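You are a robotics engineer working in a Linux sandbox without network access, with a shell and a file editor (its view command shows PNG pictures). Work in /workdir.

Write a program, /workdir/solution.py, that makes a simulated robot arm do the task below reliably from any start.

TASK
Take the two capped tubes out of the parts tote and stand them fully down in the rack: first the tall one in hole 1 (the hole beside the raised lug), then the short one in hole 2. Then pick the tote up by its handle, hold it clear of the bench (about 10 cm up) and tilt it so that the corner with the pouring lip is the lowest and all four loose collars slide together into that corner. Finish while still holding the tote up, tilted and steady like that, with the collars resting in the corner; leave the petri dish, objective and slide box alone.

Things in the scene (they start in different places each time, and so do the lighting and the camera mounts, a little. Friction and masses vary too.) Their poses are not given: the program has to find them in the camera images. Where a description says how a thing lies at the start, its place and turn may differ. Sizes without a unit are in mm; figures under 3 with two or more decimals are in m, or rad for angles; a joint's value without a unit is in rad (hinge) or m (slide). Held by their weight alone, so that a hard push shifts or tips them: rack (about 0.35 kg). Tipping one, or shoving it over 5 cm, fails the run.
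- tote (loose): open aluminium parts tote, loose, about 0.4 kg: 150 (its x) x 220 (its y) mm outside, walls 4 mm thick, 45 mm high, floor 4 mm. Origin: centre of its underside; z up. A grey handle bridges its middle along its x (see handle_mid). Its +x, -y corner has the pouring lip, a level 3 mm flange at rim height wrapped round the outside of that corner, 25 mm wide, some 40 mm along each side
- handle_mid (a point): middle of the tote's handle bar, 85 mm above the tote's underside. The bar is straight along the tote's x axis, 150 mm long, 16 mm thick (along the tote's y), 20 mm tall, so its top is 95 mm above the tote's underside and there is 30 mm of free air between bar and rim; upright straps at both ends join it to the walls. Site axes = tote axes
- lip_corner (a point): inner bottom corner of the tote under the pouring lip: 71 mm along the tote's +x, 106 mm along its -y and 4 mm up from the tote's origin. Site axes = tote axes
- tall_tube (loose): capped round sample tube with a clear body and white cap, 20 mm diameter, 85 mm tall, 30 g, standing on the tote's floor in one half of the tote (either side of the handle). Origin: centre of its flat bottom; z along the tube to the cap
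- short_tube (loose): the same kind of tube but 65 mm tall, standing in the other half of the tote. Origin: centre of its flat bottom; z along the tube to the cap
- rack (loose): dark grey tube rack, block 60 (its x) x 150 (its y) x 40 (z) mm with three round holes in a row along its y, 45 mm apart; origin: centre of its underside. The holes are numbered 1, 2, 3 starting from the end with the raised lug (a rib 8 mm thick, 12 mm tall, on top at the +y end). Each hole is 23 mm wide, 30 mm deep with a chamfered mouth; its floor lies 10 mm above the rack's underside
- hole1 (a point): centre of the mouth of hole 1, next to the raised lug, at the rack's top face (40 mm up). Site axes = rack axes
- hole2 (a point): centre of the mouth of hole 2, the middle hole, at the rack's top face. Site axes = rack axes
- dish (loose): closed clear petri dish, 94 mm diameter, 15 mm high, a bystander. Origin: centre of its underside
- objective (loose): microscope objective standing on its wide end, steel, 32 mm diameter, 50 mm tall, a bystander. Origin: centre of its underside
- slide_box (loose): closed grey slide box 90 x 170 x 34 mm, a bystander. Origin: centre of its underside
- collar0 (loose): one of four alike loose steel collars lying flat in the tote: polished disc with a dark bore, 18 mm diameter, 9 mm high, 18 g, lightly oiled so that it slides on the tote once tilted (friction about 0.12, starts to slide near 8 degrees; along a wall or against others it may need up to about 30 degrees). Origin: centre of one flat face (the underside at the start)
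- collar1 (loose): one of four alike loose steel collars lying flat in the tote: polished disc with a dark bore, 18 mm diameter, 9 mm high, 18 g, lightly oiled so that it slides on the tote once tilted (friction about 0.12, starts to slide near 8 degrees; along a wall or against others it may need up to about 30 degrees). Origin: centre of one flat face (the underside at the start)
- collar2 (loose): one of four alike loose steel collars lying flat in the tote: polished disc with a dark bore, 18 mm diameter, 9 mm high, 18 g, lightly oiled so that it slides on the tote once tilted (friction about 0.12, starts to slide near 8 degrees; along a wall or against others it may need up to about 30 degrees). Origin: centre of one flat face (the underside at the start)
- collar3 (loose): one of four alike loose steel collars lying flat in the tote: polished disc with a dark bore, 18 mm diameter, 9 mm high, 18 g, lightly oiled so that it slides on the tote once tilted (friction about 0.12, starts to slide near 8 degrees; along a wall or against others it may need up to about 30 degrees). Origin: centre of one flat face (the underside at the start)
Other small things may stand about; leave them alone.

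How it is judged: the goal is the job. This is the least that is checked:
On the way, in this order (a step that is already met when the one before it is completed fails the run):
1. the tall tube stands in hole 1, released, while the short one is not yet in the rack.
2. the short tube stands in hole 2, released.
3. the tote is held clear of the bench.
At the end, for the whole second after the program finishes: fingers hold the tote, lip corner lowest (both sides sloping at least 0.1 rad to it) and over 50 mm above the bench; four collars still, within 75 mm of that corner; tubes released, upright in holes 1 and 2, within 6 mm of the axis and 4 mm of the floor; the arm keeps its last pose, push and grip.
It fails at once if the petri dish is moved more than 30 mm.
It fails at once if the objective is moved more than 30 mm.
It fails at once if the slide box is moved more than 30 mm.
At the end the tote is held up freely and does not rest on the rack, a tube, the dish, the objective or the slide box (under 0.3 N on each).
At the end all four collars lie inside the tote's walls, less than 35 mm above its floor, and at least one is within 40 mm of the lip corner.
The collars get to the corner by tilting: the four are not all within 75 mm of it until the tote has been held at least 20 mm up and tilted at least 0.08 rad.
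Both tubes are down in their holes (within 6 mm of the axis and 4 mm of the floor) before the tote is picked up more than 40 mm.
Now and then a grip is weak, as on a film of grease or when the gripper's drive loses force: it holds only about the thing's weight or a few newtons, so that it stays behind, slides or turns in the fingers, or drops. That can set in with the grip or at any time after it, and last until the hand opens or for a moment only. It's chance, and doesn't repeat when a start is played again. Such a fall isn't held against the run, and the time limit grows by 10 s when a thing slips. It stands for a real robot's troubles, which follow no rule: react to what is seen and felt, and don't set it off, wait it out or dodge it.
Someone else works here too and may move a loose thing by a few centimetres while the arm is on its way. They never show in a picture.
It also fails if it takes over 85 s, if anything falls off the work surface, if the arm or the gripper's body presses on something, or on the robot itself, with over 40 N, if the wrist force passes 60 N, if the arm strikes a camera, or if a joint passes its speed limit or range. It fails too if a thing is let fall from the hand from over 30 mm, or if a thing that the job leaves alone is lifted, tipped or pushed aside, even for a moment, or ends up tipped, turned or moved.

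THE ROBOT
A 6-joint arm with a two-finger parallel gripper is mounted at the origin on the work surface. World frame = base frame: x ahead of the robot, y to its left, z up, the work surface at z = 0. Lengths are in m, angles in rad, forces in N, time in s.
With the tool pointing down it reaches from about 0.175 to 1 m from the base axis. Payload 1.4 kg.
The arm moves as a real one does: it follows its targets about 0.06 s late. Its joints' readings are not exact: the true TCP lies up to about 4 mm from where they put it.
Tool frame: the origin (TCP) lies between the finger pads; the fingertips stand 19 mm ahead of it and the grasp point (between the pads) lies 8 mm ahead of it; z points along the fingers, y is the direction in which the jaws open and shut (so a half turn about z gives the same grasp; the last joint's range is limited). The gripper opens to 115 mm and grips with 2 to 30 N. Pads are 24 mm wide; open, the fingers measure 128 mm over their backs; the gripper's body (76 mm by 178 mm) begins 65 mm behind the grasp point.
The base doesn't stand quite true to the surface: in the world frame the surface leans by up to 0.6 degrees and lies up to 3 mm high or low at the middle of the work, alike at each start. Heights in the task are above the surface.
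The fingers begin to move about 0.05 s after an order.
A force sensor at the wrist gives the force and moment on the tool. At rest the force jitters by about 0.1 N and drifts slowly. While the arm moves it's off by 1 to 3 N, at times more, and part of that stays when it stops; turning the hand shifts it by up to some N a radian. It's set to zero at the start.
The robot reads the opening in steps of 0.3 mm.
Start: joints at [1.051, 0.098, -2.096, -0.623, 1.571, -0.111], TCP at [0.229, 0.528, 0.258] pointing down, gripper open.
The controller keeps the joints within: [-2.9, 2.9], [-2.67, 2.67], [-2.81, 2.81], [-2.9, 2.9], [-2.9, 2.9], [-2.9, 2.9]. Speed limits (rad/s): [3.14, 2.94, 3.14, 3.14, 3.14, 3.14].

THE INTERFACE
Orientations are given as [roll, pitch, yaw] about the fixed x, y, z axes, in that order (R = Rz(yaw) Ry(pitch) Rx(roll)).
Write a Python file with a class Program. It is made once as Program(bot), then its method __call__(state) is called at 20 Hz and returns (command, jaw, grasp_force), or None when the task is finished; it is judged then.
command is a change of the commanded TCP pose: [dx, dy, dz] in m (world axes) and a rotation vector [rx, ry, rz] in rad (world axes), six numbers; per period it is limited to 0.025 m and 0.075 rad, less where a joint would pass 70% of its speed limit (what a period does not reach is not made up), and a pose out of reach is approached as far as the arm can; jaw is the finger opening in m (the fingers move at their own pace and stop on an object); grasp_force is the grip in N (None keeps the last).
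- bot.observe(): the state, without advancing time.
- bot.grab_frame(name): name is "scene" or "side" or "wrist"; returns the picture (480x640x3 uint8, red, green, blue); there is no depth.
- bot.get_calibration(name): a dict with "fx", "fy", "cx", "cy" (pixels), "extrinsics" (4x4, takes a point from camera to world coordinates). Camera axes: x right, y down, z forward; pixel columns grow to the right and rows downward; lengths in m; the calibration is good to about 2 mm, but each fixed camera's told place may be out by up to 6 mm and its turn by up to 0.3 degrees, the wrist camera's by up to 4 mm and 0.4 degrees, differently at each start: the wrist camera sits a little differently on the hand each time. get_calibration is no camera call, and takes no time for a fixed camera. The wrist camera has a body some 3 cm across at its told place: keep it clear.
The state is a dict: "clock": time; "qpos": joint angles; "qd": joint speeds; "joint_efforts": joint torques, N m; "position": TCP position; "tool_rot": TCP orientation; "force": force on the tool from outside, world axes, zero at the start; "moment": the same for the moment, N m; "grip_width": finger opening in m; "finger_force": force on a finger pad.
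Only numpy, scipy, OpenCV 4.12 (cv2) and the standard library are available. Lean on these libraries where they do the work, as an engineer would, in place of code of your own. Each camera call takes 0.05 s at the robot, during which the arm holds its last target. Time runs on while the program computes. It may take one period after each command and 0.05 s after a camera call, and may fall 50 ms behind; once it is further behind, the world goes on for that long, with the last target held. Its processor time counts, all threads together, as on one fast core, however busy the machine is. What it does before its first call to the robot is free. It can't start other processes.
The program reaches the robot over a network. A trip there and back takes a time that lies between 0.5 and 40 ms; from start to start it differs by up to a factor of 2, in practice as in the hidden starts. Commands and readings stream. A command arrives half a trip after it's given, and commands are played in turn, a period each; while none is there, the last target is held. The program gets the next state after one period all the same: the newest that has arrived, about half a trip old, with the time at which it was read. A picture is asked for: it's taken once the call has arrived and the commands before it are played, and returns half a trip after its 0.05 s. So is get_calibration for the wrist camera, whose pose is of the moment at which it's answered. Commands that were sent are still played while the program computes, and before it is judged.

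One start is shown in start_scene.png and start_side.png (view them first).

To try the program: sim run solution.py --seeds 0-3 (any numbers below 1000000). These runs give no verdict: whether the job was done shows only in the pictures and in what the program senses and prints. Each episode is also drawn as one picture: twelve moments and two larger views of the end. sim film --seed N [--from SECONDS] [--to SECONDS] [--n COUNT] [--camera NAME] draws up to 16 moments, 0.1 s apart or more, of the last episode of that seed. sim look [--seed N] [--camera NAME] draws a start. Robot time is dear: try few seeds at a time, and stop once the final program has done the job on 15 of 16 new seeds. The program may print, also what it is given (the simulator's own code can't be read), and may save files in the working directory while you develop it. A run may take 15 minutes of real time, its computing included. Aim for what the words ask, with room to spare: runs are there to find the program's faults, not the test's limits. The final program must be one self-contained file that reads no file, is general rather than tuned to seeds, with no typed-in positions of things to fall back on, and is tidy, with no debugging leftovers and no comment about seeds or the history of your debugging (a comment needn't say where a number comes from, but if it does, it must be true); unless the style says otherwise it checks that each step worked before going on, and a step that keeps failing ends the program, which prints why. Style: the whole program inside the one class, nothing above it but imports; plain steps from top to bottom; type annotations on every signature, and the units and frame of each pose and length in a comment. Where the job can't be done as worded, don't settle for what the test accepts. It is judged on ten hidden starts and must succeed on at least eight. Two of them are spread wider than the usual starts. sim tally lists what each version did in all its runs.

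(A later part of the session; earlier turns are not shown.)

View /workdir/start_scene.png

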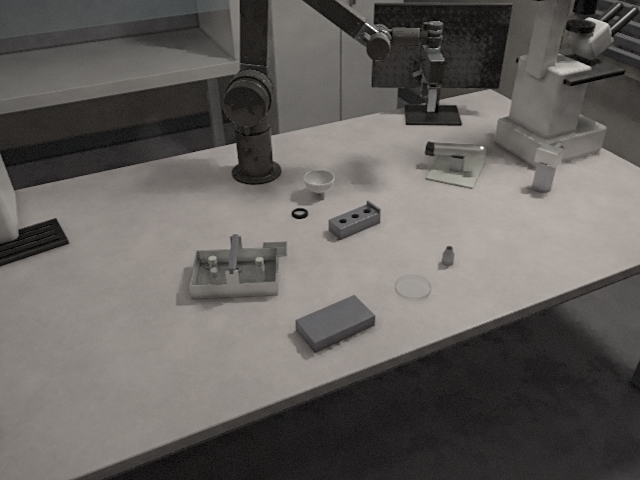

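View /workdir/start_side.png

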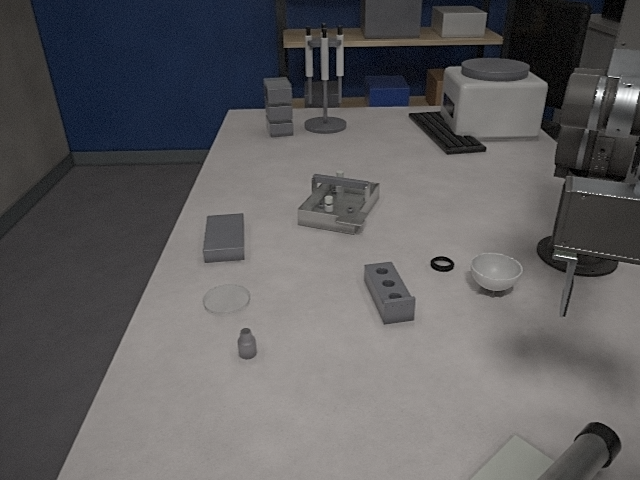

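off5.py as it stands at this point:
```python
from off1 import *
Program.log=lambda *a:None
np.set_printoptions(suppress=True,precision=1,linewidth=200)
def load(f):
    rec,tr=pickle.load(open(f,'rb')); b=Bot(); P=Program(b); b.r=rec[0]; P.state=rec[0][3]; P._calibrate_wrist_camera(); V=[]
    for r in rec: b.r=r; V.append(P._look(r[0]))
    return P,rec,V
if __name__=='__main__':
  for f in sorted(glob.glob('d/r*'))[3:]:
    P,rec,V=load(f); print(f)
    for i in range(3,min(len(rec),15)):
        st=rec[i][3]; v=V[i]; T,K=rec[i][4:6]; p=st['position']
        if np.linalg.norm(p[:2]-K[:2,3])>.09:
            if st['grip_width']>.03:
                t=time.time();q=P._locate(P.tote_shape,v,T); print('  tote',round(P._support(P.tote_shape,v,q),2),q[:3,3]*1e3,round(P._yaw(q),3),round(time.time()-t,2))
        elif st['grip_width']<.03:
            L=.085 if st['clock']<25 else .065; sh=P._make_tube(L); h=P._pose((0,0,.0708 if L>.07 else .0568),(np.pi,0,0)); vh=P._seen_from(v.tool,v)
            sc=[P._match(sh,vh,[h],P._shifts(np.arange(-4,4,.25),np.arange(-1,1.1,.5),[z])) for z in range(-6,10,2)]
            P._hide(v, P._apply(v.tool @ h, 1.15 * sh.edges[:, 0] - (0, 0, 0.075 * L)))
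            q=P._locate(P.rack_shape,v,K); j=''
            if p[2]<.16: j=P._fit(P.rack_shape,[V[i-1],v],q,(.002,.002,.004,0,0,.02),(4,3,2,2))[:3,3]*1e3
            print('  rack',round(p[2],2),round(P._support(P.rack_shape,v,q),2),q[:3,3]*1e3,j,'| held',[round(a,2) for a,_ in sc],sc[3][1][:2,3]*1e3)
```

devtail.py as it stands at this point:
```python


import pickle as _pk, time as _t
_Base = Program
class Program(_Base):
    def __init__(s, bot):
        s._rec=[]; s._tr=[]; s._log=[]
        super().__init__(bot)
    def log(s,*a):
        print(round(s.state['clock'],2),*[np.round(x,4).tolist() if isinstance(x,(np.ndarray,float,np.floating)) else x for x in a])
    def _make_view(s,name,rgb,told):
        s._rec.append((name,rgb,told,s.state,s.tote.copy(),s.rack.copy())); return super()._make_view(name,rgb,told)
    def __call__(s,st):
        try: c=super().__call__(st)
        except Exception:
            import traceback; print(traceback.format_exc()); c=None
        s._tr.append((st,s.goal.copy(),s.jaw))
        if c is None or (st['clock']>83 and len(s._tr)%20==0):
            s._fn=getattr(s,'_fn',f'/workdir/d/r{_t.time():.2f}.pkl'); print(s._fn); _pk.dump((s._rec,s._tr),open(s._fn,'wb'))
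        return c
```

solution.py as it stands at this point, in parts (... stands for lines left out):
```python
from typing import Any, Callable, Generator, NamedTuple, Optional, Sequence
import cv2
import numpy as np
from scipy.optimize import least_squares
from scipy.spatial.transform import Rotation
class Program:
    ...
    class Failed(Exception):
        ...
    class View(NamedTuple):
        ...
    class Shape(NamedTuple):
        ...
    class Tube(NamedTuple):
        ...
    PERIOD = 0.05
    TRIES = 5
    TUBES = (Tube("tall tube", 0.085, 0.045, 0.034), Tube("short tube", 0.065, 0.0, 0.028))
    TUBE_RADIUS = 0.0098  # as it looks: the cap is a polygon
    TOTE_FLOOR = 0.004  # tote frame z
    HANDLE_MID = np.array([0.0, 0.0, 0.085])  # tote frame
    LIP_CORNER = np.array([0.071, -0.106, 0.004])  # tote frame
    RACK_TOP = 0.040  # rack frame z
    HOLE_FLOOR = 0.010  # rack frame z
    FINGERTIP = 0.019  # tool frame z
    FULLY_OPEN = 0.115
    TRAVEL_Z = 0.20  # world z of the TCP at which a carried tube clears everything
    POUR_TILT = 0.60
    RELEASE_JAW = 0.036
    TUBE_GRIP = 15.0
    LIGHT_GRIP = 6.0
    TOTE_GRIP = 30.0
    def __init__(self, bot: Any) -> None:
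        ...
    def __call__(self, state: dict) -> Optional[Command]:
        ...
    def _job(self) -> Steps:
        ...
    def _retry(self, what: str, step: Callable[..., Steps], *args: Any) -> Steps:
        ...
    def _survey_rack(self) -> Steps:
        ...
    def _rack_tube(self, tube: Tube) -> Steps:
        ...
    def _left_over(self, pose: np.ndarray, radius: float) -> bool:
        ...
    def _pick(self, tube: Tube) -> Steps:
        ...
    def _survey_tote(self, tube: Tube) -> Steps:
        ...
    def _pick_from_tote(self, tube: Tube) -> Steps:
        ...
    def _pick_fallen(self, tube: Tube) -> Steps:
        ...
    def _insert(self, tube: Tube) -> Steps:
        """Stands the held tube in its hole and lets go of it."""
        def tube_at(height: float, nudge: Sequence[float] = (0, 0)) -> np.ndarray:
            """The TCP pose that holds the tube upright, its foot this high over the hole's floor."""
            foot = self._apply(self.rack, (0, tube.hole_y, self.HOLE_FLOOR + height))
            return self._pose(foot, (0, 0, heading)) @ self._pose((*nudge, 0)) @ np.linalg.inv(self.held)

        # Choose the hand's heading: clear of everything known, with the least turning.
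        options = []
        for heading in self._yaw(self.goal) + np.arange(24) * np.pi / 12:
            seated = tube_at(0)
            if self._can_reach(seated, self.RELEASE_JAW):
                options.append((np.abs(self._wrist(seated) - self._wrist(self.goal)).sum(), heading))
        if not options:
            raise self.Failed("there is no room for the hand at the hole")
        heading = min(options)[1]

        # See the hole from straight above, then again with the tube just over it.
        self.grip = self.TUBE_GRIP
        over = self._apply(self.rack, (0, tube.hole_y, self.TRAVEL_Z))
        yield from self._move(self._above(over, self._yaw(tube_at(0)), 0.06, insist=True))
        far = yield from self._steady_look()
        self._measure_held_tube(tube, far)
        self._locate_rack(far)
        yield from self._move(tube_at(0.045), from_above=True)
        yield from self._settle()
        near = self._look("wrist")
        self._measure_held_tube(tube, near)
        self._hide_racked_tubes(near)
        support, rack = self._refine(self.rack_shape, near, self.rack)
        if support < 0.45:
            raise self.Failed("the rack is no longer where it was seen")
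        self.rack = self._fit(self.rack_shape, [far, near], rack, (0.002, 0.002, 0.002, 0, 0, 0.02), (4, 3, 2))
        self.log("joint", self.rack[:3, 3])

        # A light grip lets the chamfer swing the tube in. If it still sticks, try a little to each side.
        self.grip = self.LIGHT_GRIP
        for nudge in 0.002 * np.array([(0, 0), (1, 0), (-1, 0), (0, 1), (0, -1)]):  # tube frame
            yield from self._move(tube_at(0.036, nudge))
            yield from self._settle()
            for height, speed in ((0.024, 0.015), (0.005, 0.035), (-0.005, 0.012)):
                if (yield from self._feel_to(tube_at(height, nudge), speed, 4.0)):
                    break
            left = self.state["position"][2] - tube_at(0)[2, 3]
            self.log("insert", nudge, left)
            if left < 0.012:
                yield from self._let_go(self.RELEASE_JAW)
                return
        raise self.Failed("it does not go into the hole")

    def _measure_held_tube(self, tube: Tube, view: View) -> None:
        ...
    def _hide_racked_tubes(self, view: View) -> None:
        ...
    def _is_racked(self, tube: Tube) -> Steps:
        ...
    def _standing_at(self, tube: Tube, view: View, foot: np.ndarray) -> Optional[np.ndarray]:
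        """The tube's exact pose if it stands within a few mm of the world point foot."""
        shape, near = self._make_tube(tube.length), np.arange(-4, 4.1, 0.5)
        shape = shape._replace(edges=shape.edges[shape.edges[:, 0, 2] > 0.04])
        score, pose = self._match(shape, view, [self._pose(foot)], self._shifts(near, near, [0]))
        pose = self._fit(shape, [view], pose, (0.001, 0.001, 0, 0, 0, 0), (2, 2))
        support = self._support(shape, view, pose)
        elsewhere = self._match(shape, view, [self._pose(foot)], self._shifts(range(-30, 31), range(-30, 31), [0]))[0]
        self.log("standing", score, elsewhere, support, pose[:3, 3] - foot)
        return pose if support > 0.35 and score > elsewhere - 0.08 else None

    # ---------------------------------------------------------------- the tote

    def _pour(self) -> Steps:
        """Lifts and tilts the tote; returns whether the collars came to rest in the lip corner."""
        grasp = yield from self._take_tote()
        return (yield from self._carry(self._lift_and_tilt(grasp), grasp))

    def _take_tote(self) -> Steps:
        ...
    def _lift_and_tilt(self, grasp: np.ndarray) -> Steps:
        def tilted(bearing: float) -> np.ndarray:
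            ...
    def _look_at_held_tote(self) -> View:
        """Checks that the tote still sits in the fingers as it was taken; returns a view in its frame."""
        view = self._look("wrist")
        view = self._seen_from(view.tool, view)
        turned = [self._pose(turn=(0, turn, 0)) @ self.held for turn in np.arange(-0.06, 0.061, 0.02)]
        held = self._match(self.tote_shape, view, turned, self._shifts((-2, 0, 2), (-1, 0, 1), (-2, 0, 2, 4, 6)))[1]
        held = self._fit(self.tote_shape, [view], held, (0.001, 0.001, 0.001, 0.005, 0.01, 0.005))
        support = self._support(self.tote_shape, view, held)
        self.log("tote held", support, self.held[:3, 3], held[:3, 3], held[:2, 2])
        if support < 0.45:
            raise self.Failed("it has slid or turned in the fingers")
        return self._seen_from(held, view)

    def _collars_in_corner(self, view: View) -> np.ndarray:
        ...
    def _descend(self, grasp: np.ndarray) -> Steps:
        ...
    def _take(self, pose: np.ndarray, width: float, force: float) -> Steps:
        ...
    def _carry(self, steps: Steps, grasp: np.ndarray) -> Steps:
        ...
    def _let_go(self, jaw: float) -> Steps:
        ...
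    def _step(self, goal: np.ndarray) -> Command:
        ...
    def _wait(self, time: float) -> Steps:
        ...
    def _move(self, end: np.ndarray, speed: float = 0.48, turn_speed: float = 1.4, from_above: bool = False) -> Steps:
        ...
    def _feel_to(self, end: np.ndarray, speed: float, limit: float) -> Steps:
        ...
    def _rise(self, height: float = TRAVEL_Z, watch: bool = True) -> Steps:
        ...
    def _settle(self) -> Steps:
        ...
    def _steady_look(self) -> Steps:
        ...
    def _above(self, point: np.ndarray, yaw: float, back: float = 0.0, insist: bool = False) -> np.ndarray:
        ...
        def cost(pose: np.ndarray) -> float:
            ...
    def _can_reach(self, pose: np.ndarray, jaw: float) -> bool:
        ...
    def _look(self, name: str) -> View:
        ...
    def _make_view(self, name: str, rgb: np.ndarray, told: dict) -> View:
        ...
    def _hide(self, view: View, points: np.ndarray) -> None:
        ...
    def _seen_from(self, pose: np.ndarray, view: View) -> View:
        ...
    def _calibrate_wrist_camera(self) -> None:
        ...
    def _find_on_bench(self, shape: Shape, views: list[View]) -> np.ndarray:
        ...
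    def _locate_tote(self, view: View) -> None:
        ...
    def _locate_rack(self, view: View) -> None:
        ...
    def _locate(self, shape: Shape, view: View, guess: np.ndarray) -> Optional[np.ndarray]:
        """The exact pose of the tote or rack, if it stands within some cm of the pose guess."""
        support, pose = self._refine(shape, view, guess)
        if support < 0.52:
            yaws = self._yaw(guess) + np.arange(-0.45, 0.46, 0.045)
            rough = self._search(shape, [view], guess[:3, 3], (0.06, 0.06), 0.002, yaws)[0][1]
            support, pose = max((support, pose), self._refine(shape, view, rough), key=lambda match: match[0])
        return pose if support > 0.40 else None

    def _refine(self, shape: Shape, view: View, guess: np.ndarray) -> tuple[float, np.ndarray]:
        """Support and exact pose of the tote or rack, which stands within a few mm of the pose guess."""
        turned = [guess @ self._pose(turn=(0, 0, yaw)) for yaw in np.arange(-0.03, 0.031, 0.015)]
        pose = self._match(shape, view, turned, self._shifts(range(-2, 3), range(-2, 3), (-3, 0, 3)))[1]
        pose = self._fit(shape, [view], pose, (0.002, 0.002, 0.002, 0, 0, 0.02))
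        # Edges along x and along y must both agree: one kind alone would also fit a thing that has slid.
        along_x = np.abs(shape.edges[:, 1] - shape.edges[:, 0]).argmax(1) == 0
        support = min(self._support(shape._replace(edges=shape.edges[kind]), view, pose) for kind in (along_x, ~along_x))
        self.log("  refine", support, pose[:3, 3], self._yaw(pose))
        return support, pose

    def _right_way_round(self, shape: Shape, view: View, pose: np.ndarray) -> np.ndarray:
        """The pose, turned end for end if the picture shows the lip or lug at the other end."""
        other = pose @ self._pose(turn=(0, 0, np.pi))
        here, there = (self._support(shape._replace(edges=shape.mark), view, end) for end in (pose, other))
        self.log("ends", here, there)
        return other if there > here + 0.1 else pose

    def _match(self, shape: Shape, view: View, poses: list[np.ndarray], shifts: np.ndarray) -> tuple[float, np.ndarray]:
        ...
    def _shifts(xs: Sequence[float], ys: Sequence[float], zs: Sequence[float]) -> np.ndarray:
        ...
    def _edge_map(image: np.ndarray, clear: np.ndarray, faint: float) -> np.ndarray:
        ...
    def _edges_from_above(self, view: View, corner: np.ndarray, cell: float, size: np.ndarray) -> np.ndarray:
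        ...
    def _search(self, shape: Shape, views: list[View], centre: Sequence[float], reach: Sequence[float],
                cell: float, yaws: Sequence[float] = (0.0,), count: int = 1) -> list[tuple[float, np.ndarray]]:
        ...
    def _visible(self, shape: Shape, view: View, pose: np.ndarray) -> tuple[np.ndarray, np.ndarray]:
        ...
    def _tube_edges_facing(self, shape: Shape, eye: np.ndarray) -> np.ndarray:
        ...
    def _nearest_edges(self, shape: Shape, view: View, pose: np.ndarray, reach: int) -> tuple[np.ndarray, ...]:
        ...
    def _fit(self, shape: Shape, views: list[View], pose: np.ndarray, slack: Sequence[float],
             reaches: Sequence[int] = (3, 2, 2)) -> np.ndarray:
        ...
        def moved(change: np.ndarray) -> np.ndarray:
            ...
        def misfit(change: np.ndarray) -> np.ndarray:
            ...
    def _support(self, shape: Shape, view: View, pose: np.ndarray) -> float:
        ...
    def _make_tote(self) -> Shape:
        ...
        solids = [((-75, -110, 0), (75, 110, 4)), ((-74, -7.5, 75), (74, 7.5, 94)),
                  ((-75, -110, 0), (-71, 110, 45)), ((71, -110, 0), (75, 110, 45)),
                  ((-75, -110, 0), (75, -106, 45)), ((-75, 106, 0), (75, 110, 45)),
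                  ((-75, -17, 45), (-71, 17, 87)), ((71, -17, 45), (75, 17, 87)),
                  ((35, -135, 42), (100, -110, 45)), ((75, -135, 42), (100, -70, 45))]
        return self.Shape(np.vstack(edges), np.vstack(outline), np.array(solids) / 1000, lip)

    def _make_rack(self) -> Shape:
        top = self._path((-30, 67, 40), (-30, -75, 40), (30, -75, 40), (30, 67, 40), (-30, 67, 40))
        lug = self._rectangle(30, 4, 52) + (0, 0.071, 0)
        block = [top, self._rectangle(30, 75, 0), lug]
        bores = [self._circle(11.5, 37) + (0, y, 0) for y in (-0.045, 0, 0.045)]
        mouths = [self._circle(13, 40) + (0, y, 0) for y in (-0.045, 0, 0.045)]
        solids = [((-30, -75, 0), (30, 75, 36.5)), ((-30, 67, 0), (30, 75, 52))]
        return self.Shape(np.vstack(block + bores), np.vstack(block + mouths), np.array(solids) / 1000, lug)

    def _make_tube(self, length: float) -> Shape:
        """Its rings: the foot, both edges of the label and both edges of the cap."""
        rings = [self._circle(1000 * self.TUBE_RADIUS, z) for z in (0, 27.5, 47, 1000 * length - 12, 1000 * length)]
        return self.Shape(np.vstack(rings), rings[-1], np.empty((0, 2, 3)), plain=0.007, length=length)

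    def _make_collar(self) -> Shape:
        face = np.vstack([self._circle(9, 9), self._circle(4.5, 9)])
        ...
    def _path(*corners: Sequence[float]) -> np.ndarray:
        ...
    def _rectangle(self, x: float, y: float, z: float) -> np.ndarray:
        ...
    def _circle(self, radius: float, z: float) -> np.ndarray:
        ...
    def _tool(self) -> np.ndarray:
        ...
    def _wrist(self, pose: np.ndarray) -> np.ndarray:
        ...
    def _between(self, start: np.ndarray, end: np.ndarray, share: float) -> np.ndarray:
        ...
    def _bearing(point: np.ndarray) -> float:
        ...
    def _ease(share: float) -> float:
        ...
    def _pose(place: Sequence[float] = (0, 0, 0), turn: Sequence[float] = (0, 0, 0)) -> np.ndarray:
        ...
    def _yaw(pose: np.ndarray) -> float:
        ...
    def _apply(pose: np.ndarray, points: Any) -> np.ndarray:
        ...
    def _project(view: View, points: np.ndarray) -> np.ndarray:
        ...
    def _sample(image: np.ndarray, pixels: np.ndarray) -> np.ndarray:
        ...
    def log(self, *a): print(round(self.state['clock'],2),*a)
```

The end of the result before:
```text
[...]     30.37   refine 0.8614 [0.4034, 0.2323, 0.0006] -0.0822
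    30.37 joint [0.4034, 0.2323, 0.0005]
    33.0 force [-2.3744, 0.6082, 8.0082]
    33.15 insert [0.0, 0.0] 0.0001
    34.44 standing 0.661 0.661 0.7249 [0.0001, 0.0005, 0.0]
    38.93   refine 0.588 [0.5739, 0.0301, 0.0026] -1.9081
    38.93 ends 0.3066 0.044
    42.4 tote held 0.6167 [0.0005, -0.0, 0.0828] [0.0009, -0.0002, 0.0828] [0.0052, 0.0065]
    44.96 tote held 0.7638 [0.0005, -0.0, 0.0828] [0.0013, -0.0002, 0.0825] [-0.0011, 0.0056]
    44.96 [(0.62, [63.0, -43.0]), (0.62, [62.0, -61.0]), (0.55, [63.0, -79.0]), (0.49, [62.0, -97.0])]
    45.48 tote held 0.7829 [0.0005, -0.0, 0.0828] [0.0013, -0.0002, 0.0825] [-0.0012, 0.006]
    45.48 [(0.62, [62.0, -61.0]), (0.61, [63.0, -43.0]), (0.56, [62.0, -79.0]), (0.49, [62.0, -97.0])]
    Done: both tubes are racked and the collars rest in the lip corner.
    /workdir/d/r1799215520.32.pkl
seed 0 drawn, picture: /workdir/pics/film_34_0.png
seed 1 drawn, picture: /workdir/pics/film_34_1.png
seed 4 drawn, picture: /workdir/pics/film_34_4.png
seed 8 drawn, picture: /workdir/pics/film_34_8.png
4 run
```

```bash
cd /workdir; cat > off7.py <<'E'
from off5 import *
ims=[]
for f,ii in (('d/r1799215510.13.pkl',(8,9)),('d/r1799215522.59.pkl',(8,9))):
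    P,rec,V=load(f)
    for i in ii:
        v=V[i];K=rec[i+1][5].copy();K[2,3]=1e-3; 
        s,q=P._refine(P.rack_shape,v,K); print(s,q[:3,3]*1e3)
        c=P._project(v,q[:3,3]+(0,0,.04)).astype(int)
        im=cv2.resize(np.clip(rec[i][1]*1.6,0,255).astype(np.uint8),None,fx=4,fy=4,interpolation=cv2.INTER_CUBIC); draw(P,im,P.rack_shape,v,q,4)
        x=np.clip(c[0]*4-480,0,1600);y=np.clip(c[1]*4-480,0,960); ims.append(im[y:y+960,x:x+960])
cv2.imwrite('m.png',np.vstack([np.hstack(ims[:2]),np.hstack(ims[2:])])[...,::-1])
E
python3 off7.py
```

View /workdir/m.png

```text
0.5152084827423096 [380.3 284.   -6.7]
0.497737318277359 [381.  283.3   1.5]
0.7411249279975891 [506.9 328.5   2.5]
0.532578706741333 [505.2 328.6   1.4]
```

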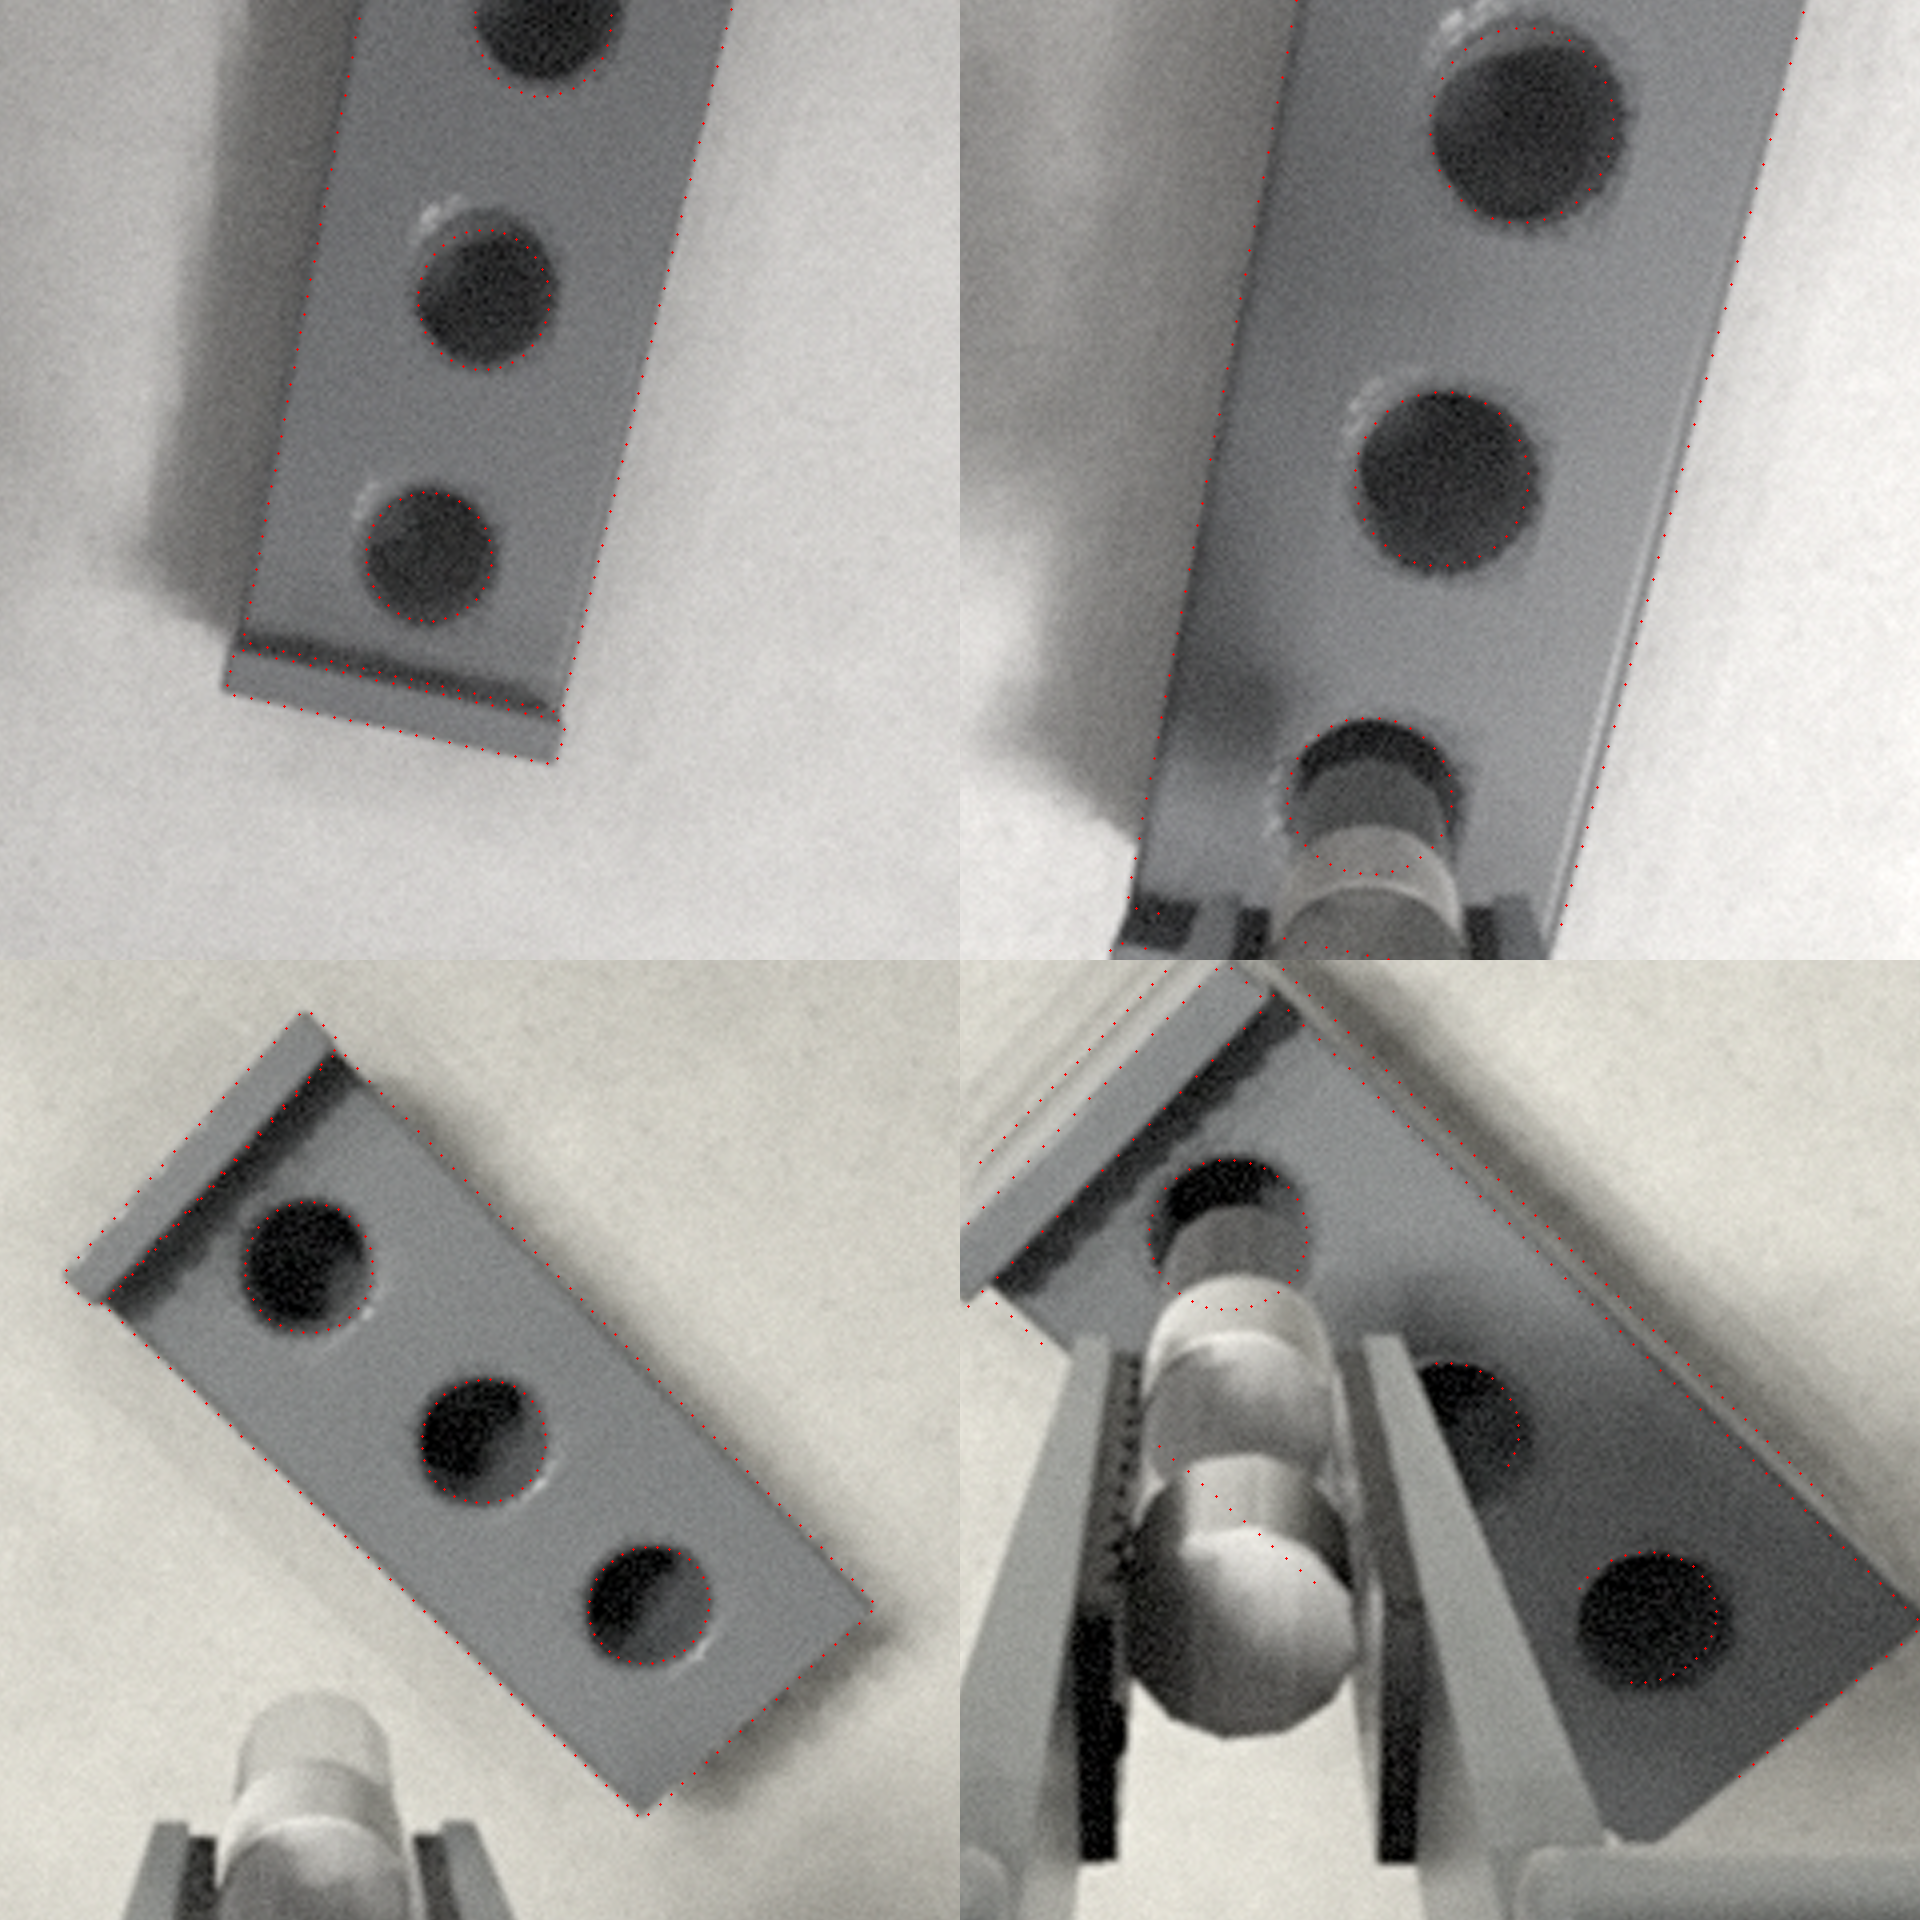

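```bash
cd /workdir; cat > off8.py <<'E'
from off5 import *
D=[]
for f in sorted(glob.glob('d/r*'))[2:]:
    P,rec,V=load(f); n=0
    for i in range(3,len(rec)-2):
        st=rec[i][3]; v=V[i]; K=rec[i+1][5].copy(); p=st['position']; w=st['grip_width']
        if np.linalg.norm(p[:2]-K[:2,3])<.12 and (w<.03 or w>.1) and n<4 and K[2,3]!=0:
            n+=1;K[2,3]=.0015
            if w<.03: P._hide(v, P._apply(v.tool @ P._pose((0,0,.07),(np.pi,0,0)), P._make_tube(.085).edges[:, 0]*(1.2,1.2,1)))
            D.append((v,K))
print(len(D))
def mk(hw,hl,zt,r,zr):
    top = P._path((-hw, 67, zt), (-hw, -hl, zt), (hw, -hl, zt), (hw, 67, zt), (-hw, 67, zt))
    lug = P._rectangle(hw, (hl-67)/2, zt+12) + (0, (hl+67)/2000, 0)
    e=np.vstack([top,lug,P._rectangle(30,75,0)]+[P._circle(r, zr) + (0, y, 0) for y in (-0.045, 0, 0.045)])
    return P.rack_shape._replace(edges=e,solids=np.array([((-hw, -hl, 0), (hw, hl, 36.5)), ((-hw, 67, 0), (hw, hl, zt+12))])/1000)
for a in [(30,75,40,11.5,37),(30,75,39,11.5,37),(29.7,74.7,39.5,11.5,38),(29.7,74.7,39.5,12,38),(29.7,74.7,39.5,12.4,39),(29.4,74.4,39.5,12,38),(29.4,74.4,39.5,12,39.5),(29.7,74.7,39.5,12,39.5),(29.7,74.7,39.5,12,36.6)]:
    sh=mk(*a); o=[P._refine(sh,v,K) for v,K in D]; z=np.array([q[2,3] for _,q in o])*1e3; s=np.array([s for s,_ in o])
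    print(a,'sup %.3f min %.2f p10 %.2f z %.1f sd %.1f min %.1f'%(s.mean(),s.min(),np.percentile(s,10),z.mean(),z.std(),z.min()))
E
python3 off8.py
```

```text
44
(30, 75, 40, 11.5, 37) sup 0.607 min 0.40 p10 0.49 z -0.2 sd 2.7 min -6.9
(30, 75, 39, 11.5, 37) sup 0.629 min 0.39 p10 0.49 z 0.7 sd 2.7 min -5.8
(29.7, 74.7, 39.5, 11.5, 38) sup 0.666 min 0.37 p10 0.57 z 2.0 sd 2.0 min -2.8
(29.7, 74.7, 39.5, 12, 38) sup 0.657 min 0.46 p10 0.56 z 2.0 sd 2.2 min -3.6
(29.7, 74.7, 39.5, 12.4, 39) sup 0.625 min 0.45 p10 0.55 z 1.5 sd 2.1 min -3.9
(29.4, 74.4, 39.5, 12, 38) sup 0.636 min 0.36 p10 0.51 z 3.5 sd 1.8 min -1.1
(29.4, 74.4, 39.5, 12, 39.5) sup 0.650 min 0.40 p10 0.55 z 3.2 sd 1.7 min -0.9
(29.7, 74.7, 39.5, 12, 39.5) sup 0.680 min 0.50 p10 0.56 z 1.8 sd 1.9 min -3.0
(29.7, 74.7, 39.5, 12, 36.6) sup 0.634 min 0.41 p10 0.54 z 2.1 sd 2.3 min -3.5
```

```bash
cd /workdir; python3 - <<'E'
s=open('solution.py').read()
def cut(a,b,new):
    global s
    i=s.index(a);j=s.index(b,i); s=s[:i]+new+s[j:]
cut("    def _make_rack(","    def _make_tube(",'''    def _make_rack(self) -> Shape:
        """Its bevels and chamfers put the edges that show a little inside the block's size."""
        x, y, z = 29.7, 74.7, 39.5
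        top = self._path((-x, 67, z), (-x, -y, z), (x, -y, z), (x, 67, z), (-x, 67, z))
        lug = self._path((-x, 67, z + 12), (-x, y, z + 12), (x, y, z + 12), (x, 67, z + 12), (-x, 67, z + 12))
        holes = [self._circle(11.9, z) + (0, hole_y, 0) for hole_y in (-0.045, 0, 0.045)]
        edges = np.vstack([top, lug, self._rectangle(30, 75, 0), *holes])
        solids = [((-x, -y, 0), (x, y, z)), ((-x, 67, 0), (x, y, z + 12))]
        return self.Shape(edges, edges, np.array(solids) / 1000, lug)

''')
s=s.replace('''        if support < 0.45:
            raise self.Failed("the rack is no longer where it was seen")''','''        if support < 0.3 or self._fits_better_nearby(self.rack_shape, near, rack):
            raise self.Failed("the rack is no longer where it was seen")''')
cut("        elsewhere = self._match(","    # ---------------------------------------------------------------- the tote",'''        self.log("standing", score, support, pose[:3, 3] - foot)
        return pose if support > 0.35 and not self._fits_better_nearby(shape, view, pose) else None

''')
s=s.replace('''    def _right_way_round(''','''    def _fits_better_nearby(self, shape: Shape, view: View, pose: np.ndarray) -> bool:
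        """Whether the picture shows the thing pushed up to 35 mm away, rather than at this pose."""
        wide = np.arange(-35, 35.1, 1.25)
        here = self._match(shape, view, [pose], self._shifts((-1, 0, 1), (-1, 0, 1), [0]))[0]
        there = self._match(shape, view, [pose], self._shifts(wide, wide, [0]))[0]
        self.log("  nearby", here, there)
        return there > here + 0.08

    def _right_way_round(''')
cut("        # Edges along x and along y must","    def _fits_better",'''        self.log("  refine", self._agreement(shape, view, pose), pose[:3, 3], self._yaw(pose))
        return self._agreement(shape, view, pose), pose

    def _agreement(self, shape: Shape, view: View, pose: np.ndarray) -> float:
        """The lesser support of the edges along x and along y: one kind alone also fits a thing that has slid."""
        along_x = np.abs(shape.edges[:, 1] - shape.edges[:, 0]).argmax(1) == 0
        return min(self._support(shape._replace(edges=shape.edges[kind]), view, pose) for kind in (along_x, ~along_x))

''')
s=s.replace("return pose if support > 0.40 else None","return pose if support > 0.33 else None")
s=s.replace('''        support = self._support(self.tote_shape, view, held)
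''','''        support = self._agreement(self.tote_shape, view, held)
''').replace('''        if support < 0.45:
            raise self.Failed("it has slid''','''        if support < 0.33:
            raise self.Failed("it has slid''')
open('solution.py','w').write(s)
d=open('devtail.py').read()
d=d.replace("        s._tr.append(","""        if c is not None and INJ:
            k=s._inj=getattr(s,'_inj',0)
            if k==0 and s.held is not None and eval(INJ): s._inj=k=1; print('INJECT',st['clock'],st['position'].round(3))
            if 0<k<=INJN: s._inj+=1; c=(c[0],st['grip_width']+0.002 if k==1 else s._w,c[2]); s._w=c[1]
        s._tr.append(""")
open('devtail.py','w').write(d)
E
cat > go.sh <<'E'
(cat solution.py; echo; echo "INJ='''$2'''; INJN=${3:-5}"; cat devtail.py) > dev.py; sim run dev.py --seeds $1
E
sh go.sh 1,2,6 "st['position'][1]>0.06 and s.goal[2,3]>0.19" > o.txt; grep -v -e refine -e bench o.txt
```

```text
seed 1: ran (24.47 s, 2.1 s of it while the program computed)
  peaks (forces smoothed over 0.04 s; joint_speed as a share of its limit): {'wrist_N': 2.54, 'joint_speed': 0.44}
  printed:
    0.13 mount [-0.0006, -0.0023, -0.0004] 0.9946
    3.55 ends 0.8926 0.1031
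    8.72 tubes [[(0.6, [-0.0008, -0.0634]), (0.6, [0.0048, 0.0618])], [(-0.06, [0.0064, 0.0546]), (0.07, [-0.0032, -0.069])]]
    11.24 standing 0.5533 0.4548 [-0.0005, -0.0004, 0.0]
    11.24   nearby 0.5561 0.5561
    INJECT 16.5583 [0.359 0.07  0.201]
    17.0 s, racking the tall tube: it slipped out of the fingers
    18.07 standing 0.2023 0.3971 [0.0001, -0.0036, 0.0]
    18.07   nearby 0.2448 0.3959
    Traceback (most recent call last):
      File "/workdir/dev.py", line 884, in __call__
        try: c=super().__call__(st)
               ~~~~~~~~~~~~~~~~^^^^
      File "/workdir/dev.py", line 86, in __call__
        return next(self.steps, None)
      File "/workdir/dev.py", line 101, in _job
        yield from self._retry(f"racking the {tube.name}", self._rack_tube, tube)
      File "/workdir/dev.py", line 111, in _retry
        return (yield from step(*args))
                ^^^^^^^^^^^^^^^^^^^^^^
      File "/workdir/dev.py", line 131, in _rack_tube
        yield from self._pick(tube)
      File "/workdir/dev.py", line 146, in _pick
        yield from self._pick_fallen(tube)
      File "/workdir/dev.py", line 192, in _pick_fallen
        self.TRIES=0; raise ValueError
                      ^^^^^^^^^^^^^^^^
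    ValueError
    
    /workdir/d/r1799215612.66.pkl
seed 2: ran (33.99 s, 2.58 s of it while the program computed)
  peaks (forces smoothed over 0.04 s; joint_speed as a share of its limit): {'wrist_N': 0.98, 'joint_speed': 0.41}; upsets: ['rack was moved 19 mm at 25.7 s']
  printed:
    0.12 mount [-0.002, 0.001, 0.0008] 0.9952
    4.01 ends 0.9411 0.1267
    8.42 tubes [[(-0.05, [0.0168, -0.045]), (0.11, [0.0008, 0.0674])], [(0.76, [0.0024, 0.0626]), (0.78, [0.016, -0.0538])]]
    10.93 standing 0.5885 0.5298 [-0.0002, 0.0011, 0.0]
    10.93   nearby 0.5871 0.5871
    14.0 s, racking the tall tube: the grip has gone weak
    19.26 tubes [[(0.06, [0.0168, -0.0458]), (0.2, [0.0008, 0.0666])], [(0.78, [0.0024, 0.0626]), (0.79, [0.016, -0.0538])]]
    21.77 standing 0.5921 0.6228 [0.0001, 0.0009, 0.0]
    21.77   nearby 0.5939 0.5939
    INJECT 25.5833 [0.573 0.067 0.202]
    26.0 s, racking the tall tube: it slipped out of the fingers
    27.14 standing 0.0832 0.372 [-0.0042, -0.0039, 0.0]
    27.14   nearby 0.1793 0.3463
    Traceback (most recent call last):
      File "/workdir/dev.py", line 884, in __call__
        try: c=super().__call__(st)
               ~~~~~~~~~~~~~~~~^^^^
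      File "/workdir/dev.py", line 86, in __call__
        return next(self.steps, None)
      File "/workdir/dev.py", line 101, in _job
        yield from self._retry(f"racking the {tube.name}", self._rack_tube, tube)
      File "/workdir/dev.py", line 111, in _retry
        return (yield from step(*args))
                ^^^^^^^^^^^^^^^^^^^^^^
      File "/workdir/dev.py", line 131, in _rack_tube
        yield from self._pick(tube)
      File "/workdir/dev.py", line 146, in _pick
        yield from self._pick_fallen(tube)
      File "/workdir/dev.py", line 192, in _pick_fallen
        self.TRIES=0; raise ValueError
                      ^^^^^^^^^^^^^^^^
    ValueError
    
    /workdir/d/r1799215619.97.pkl
seed 6: ran (22.79 s, 2.35 s of it while the program computed)
  peaks (forces smoothed over 0.04 s; joint_speed as a share of its limit): {'wrist_N': 2.44, 'joint_speed': 0.42}
  printed:
    0.12 mount [0.0008, 0.0017, -0.0026] 0.9958
    3.69 ends 0.7863 0.0854
    7.98 tubes [[(-0.09, [-0.028, -0.0466]), (0.1, [0.0152, 0.0666])], [(0.57, [0.012, 0.061]), (0.46, [-0.0288, -0.053])]]
    10.5 standing 0.5652 0.4758 [0.0009, 0.001, 0.0]
    10.5   nearby 0.5653 0.5653
    INJECT 14.9083 [0.6   0.062 0.202]
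    15.4 s, racking the tall tube: it slipped out of the fingers
    Traceback (most recent call last):
      File "/workdir/dev.py", line 884, in __call__
        try: c=super().__call__(st)
               ~~~~~~~~~~~~~~~~^^^^
      File "/workdir/dev.py", line 86, in __call__
        return next(self.steps, None)
      File "/workdir/dev.py", line 101, in _job
        yield from self._retry(f"racking the {tube.name}", self._rack_tube, tube)
      File "/workdir/dev.py", line 111, in _retry
        return (yield from step(*args))
                ^^^^^^^^^^^^^^^^^^^^^^
      File "/workdir/dev.py", line 131, in _rack_tube
        yield from self._pick(tube)
      File "/workdir/dev.py", line 146, in _pick
        yield from self._pick_fallen(tube)
      File "/workdir/dev.py", line 192, in _pick_fallen
        self.TRIES=0; raise ValueError
                      ^^^^^^^^^^^^^^^^
    ValueError
    
    /workdir/d/r1799215611.29.pkl
seed 1 drawn, picture: /workdir/pics/film_37_1.png
seed 2 drawn, picture: /workdir/pics/film_37_2.png
seed 6 drawn, picture: /workdir/pics/film_37_6.png
3 run
```

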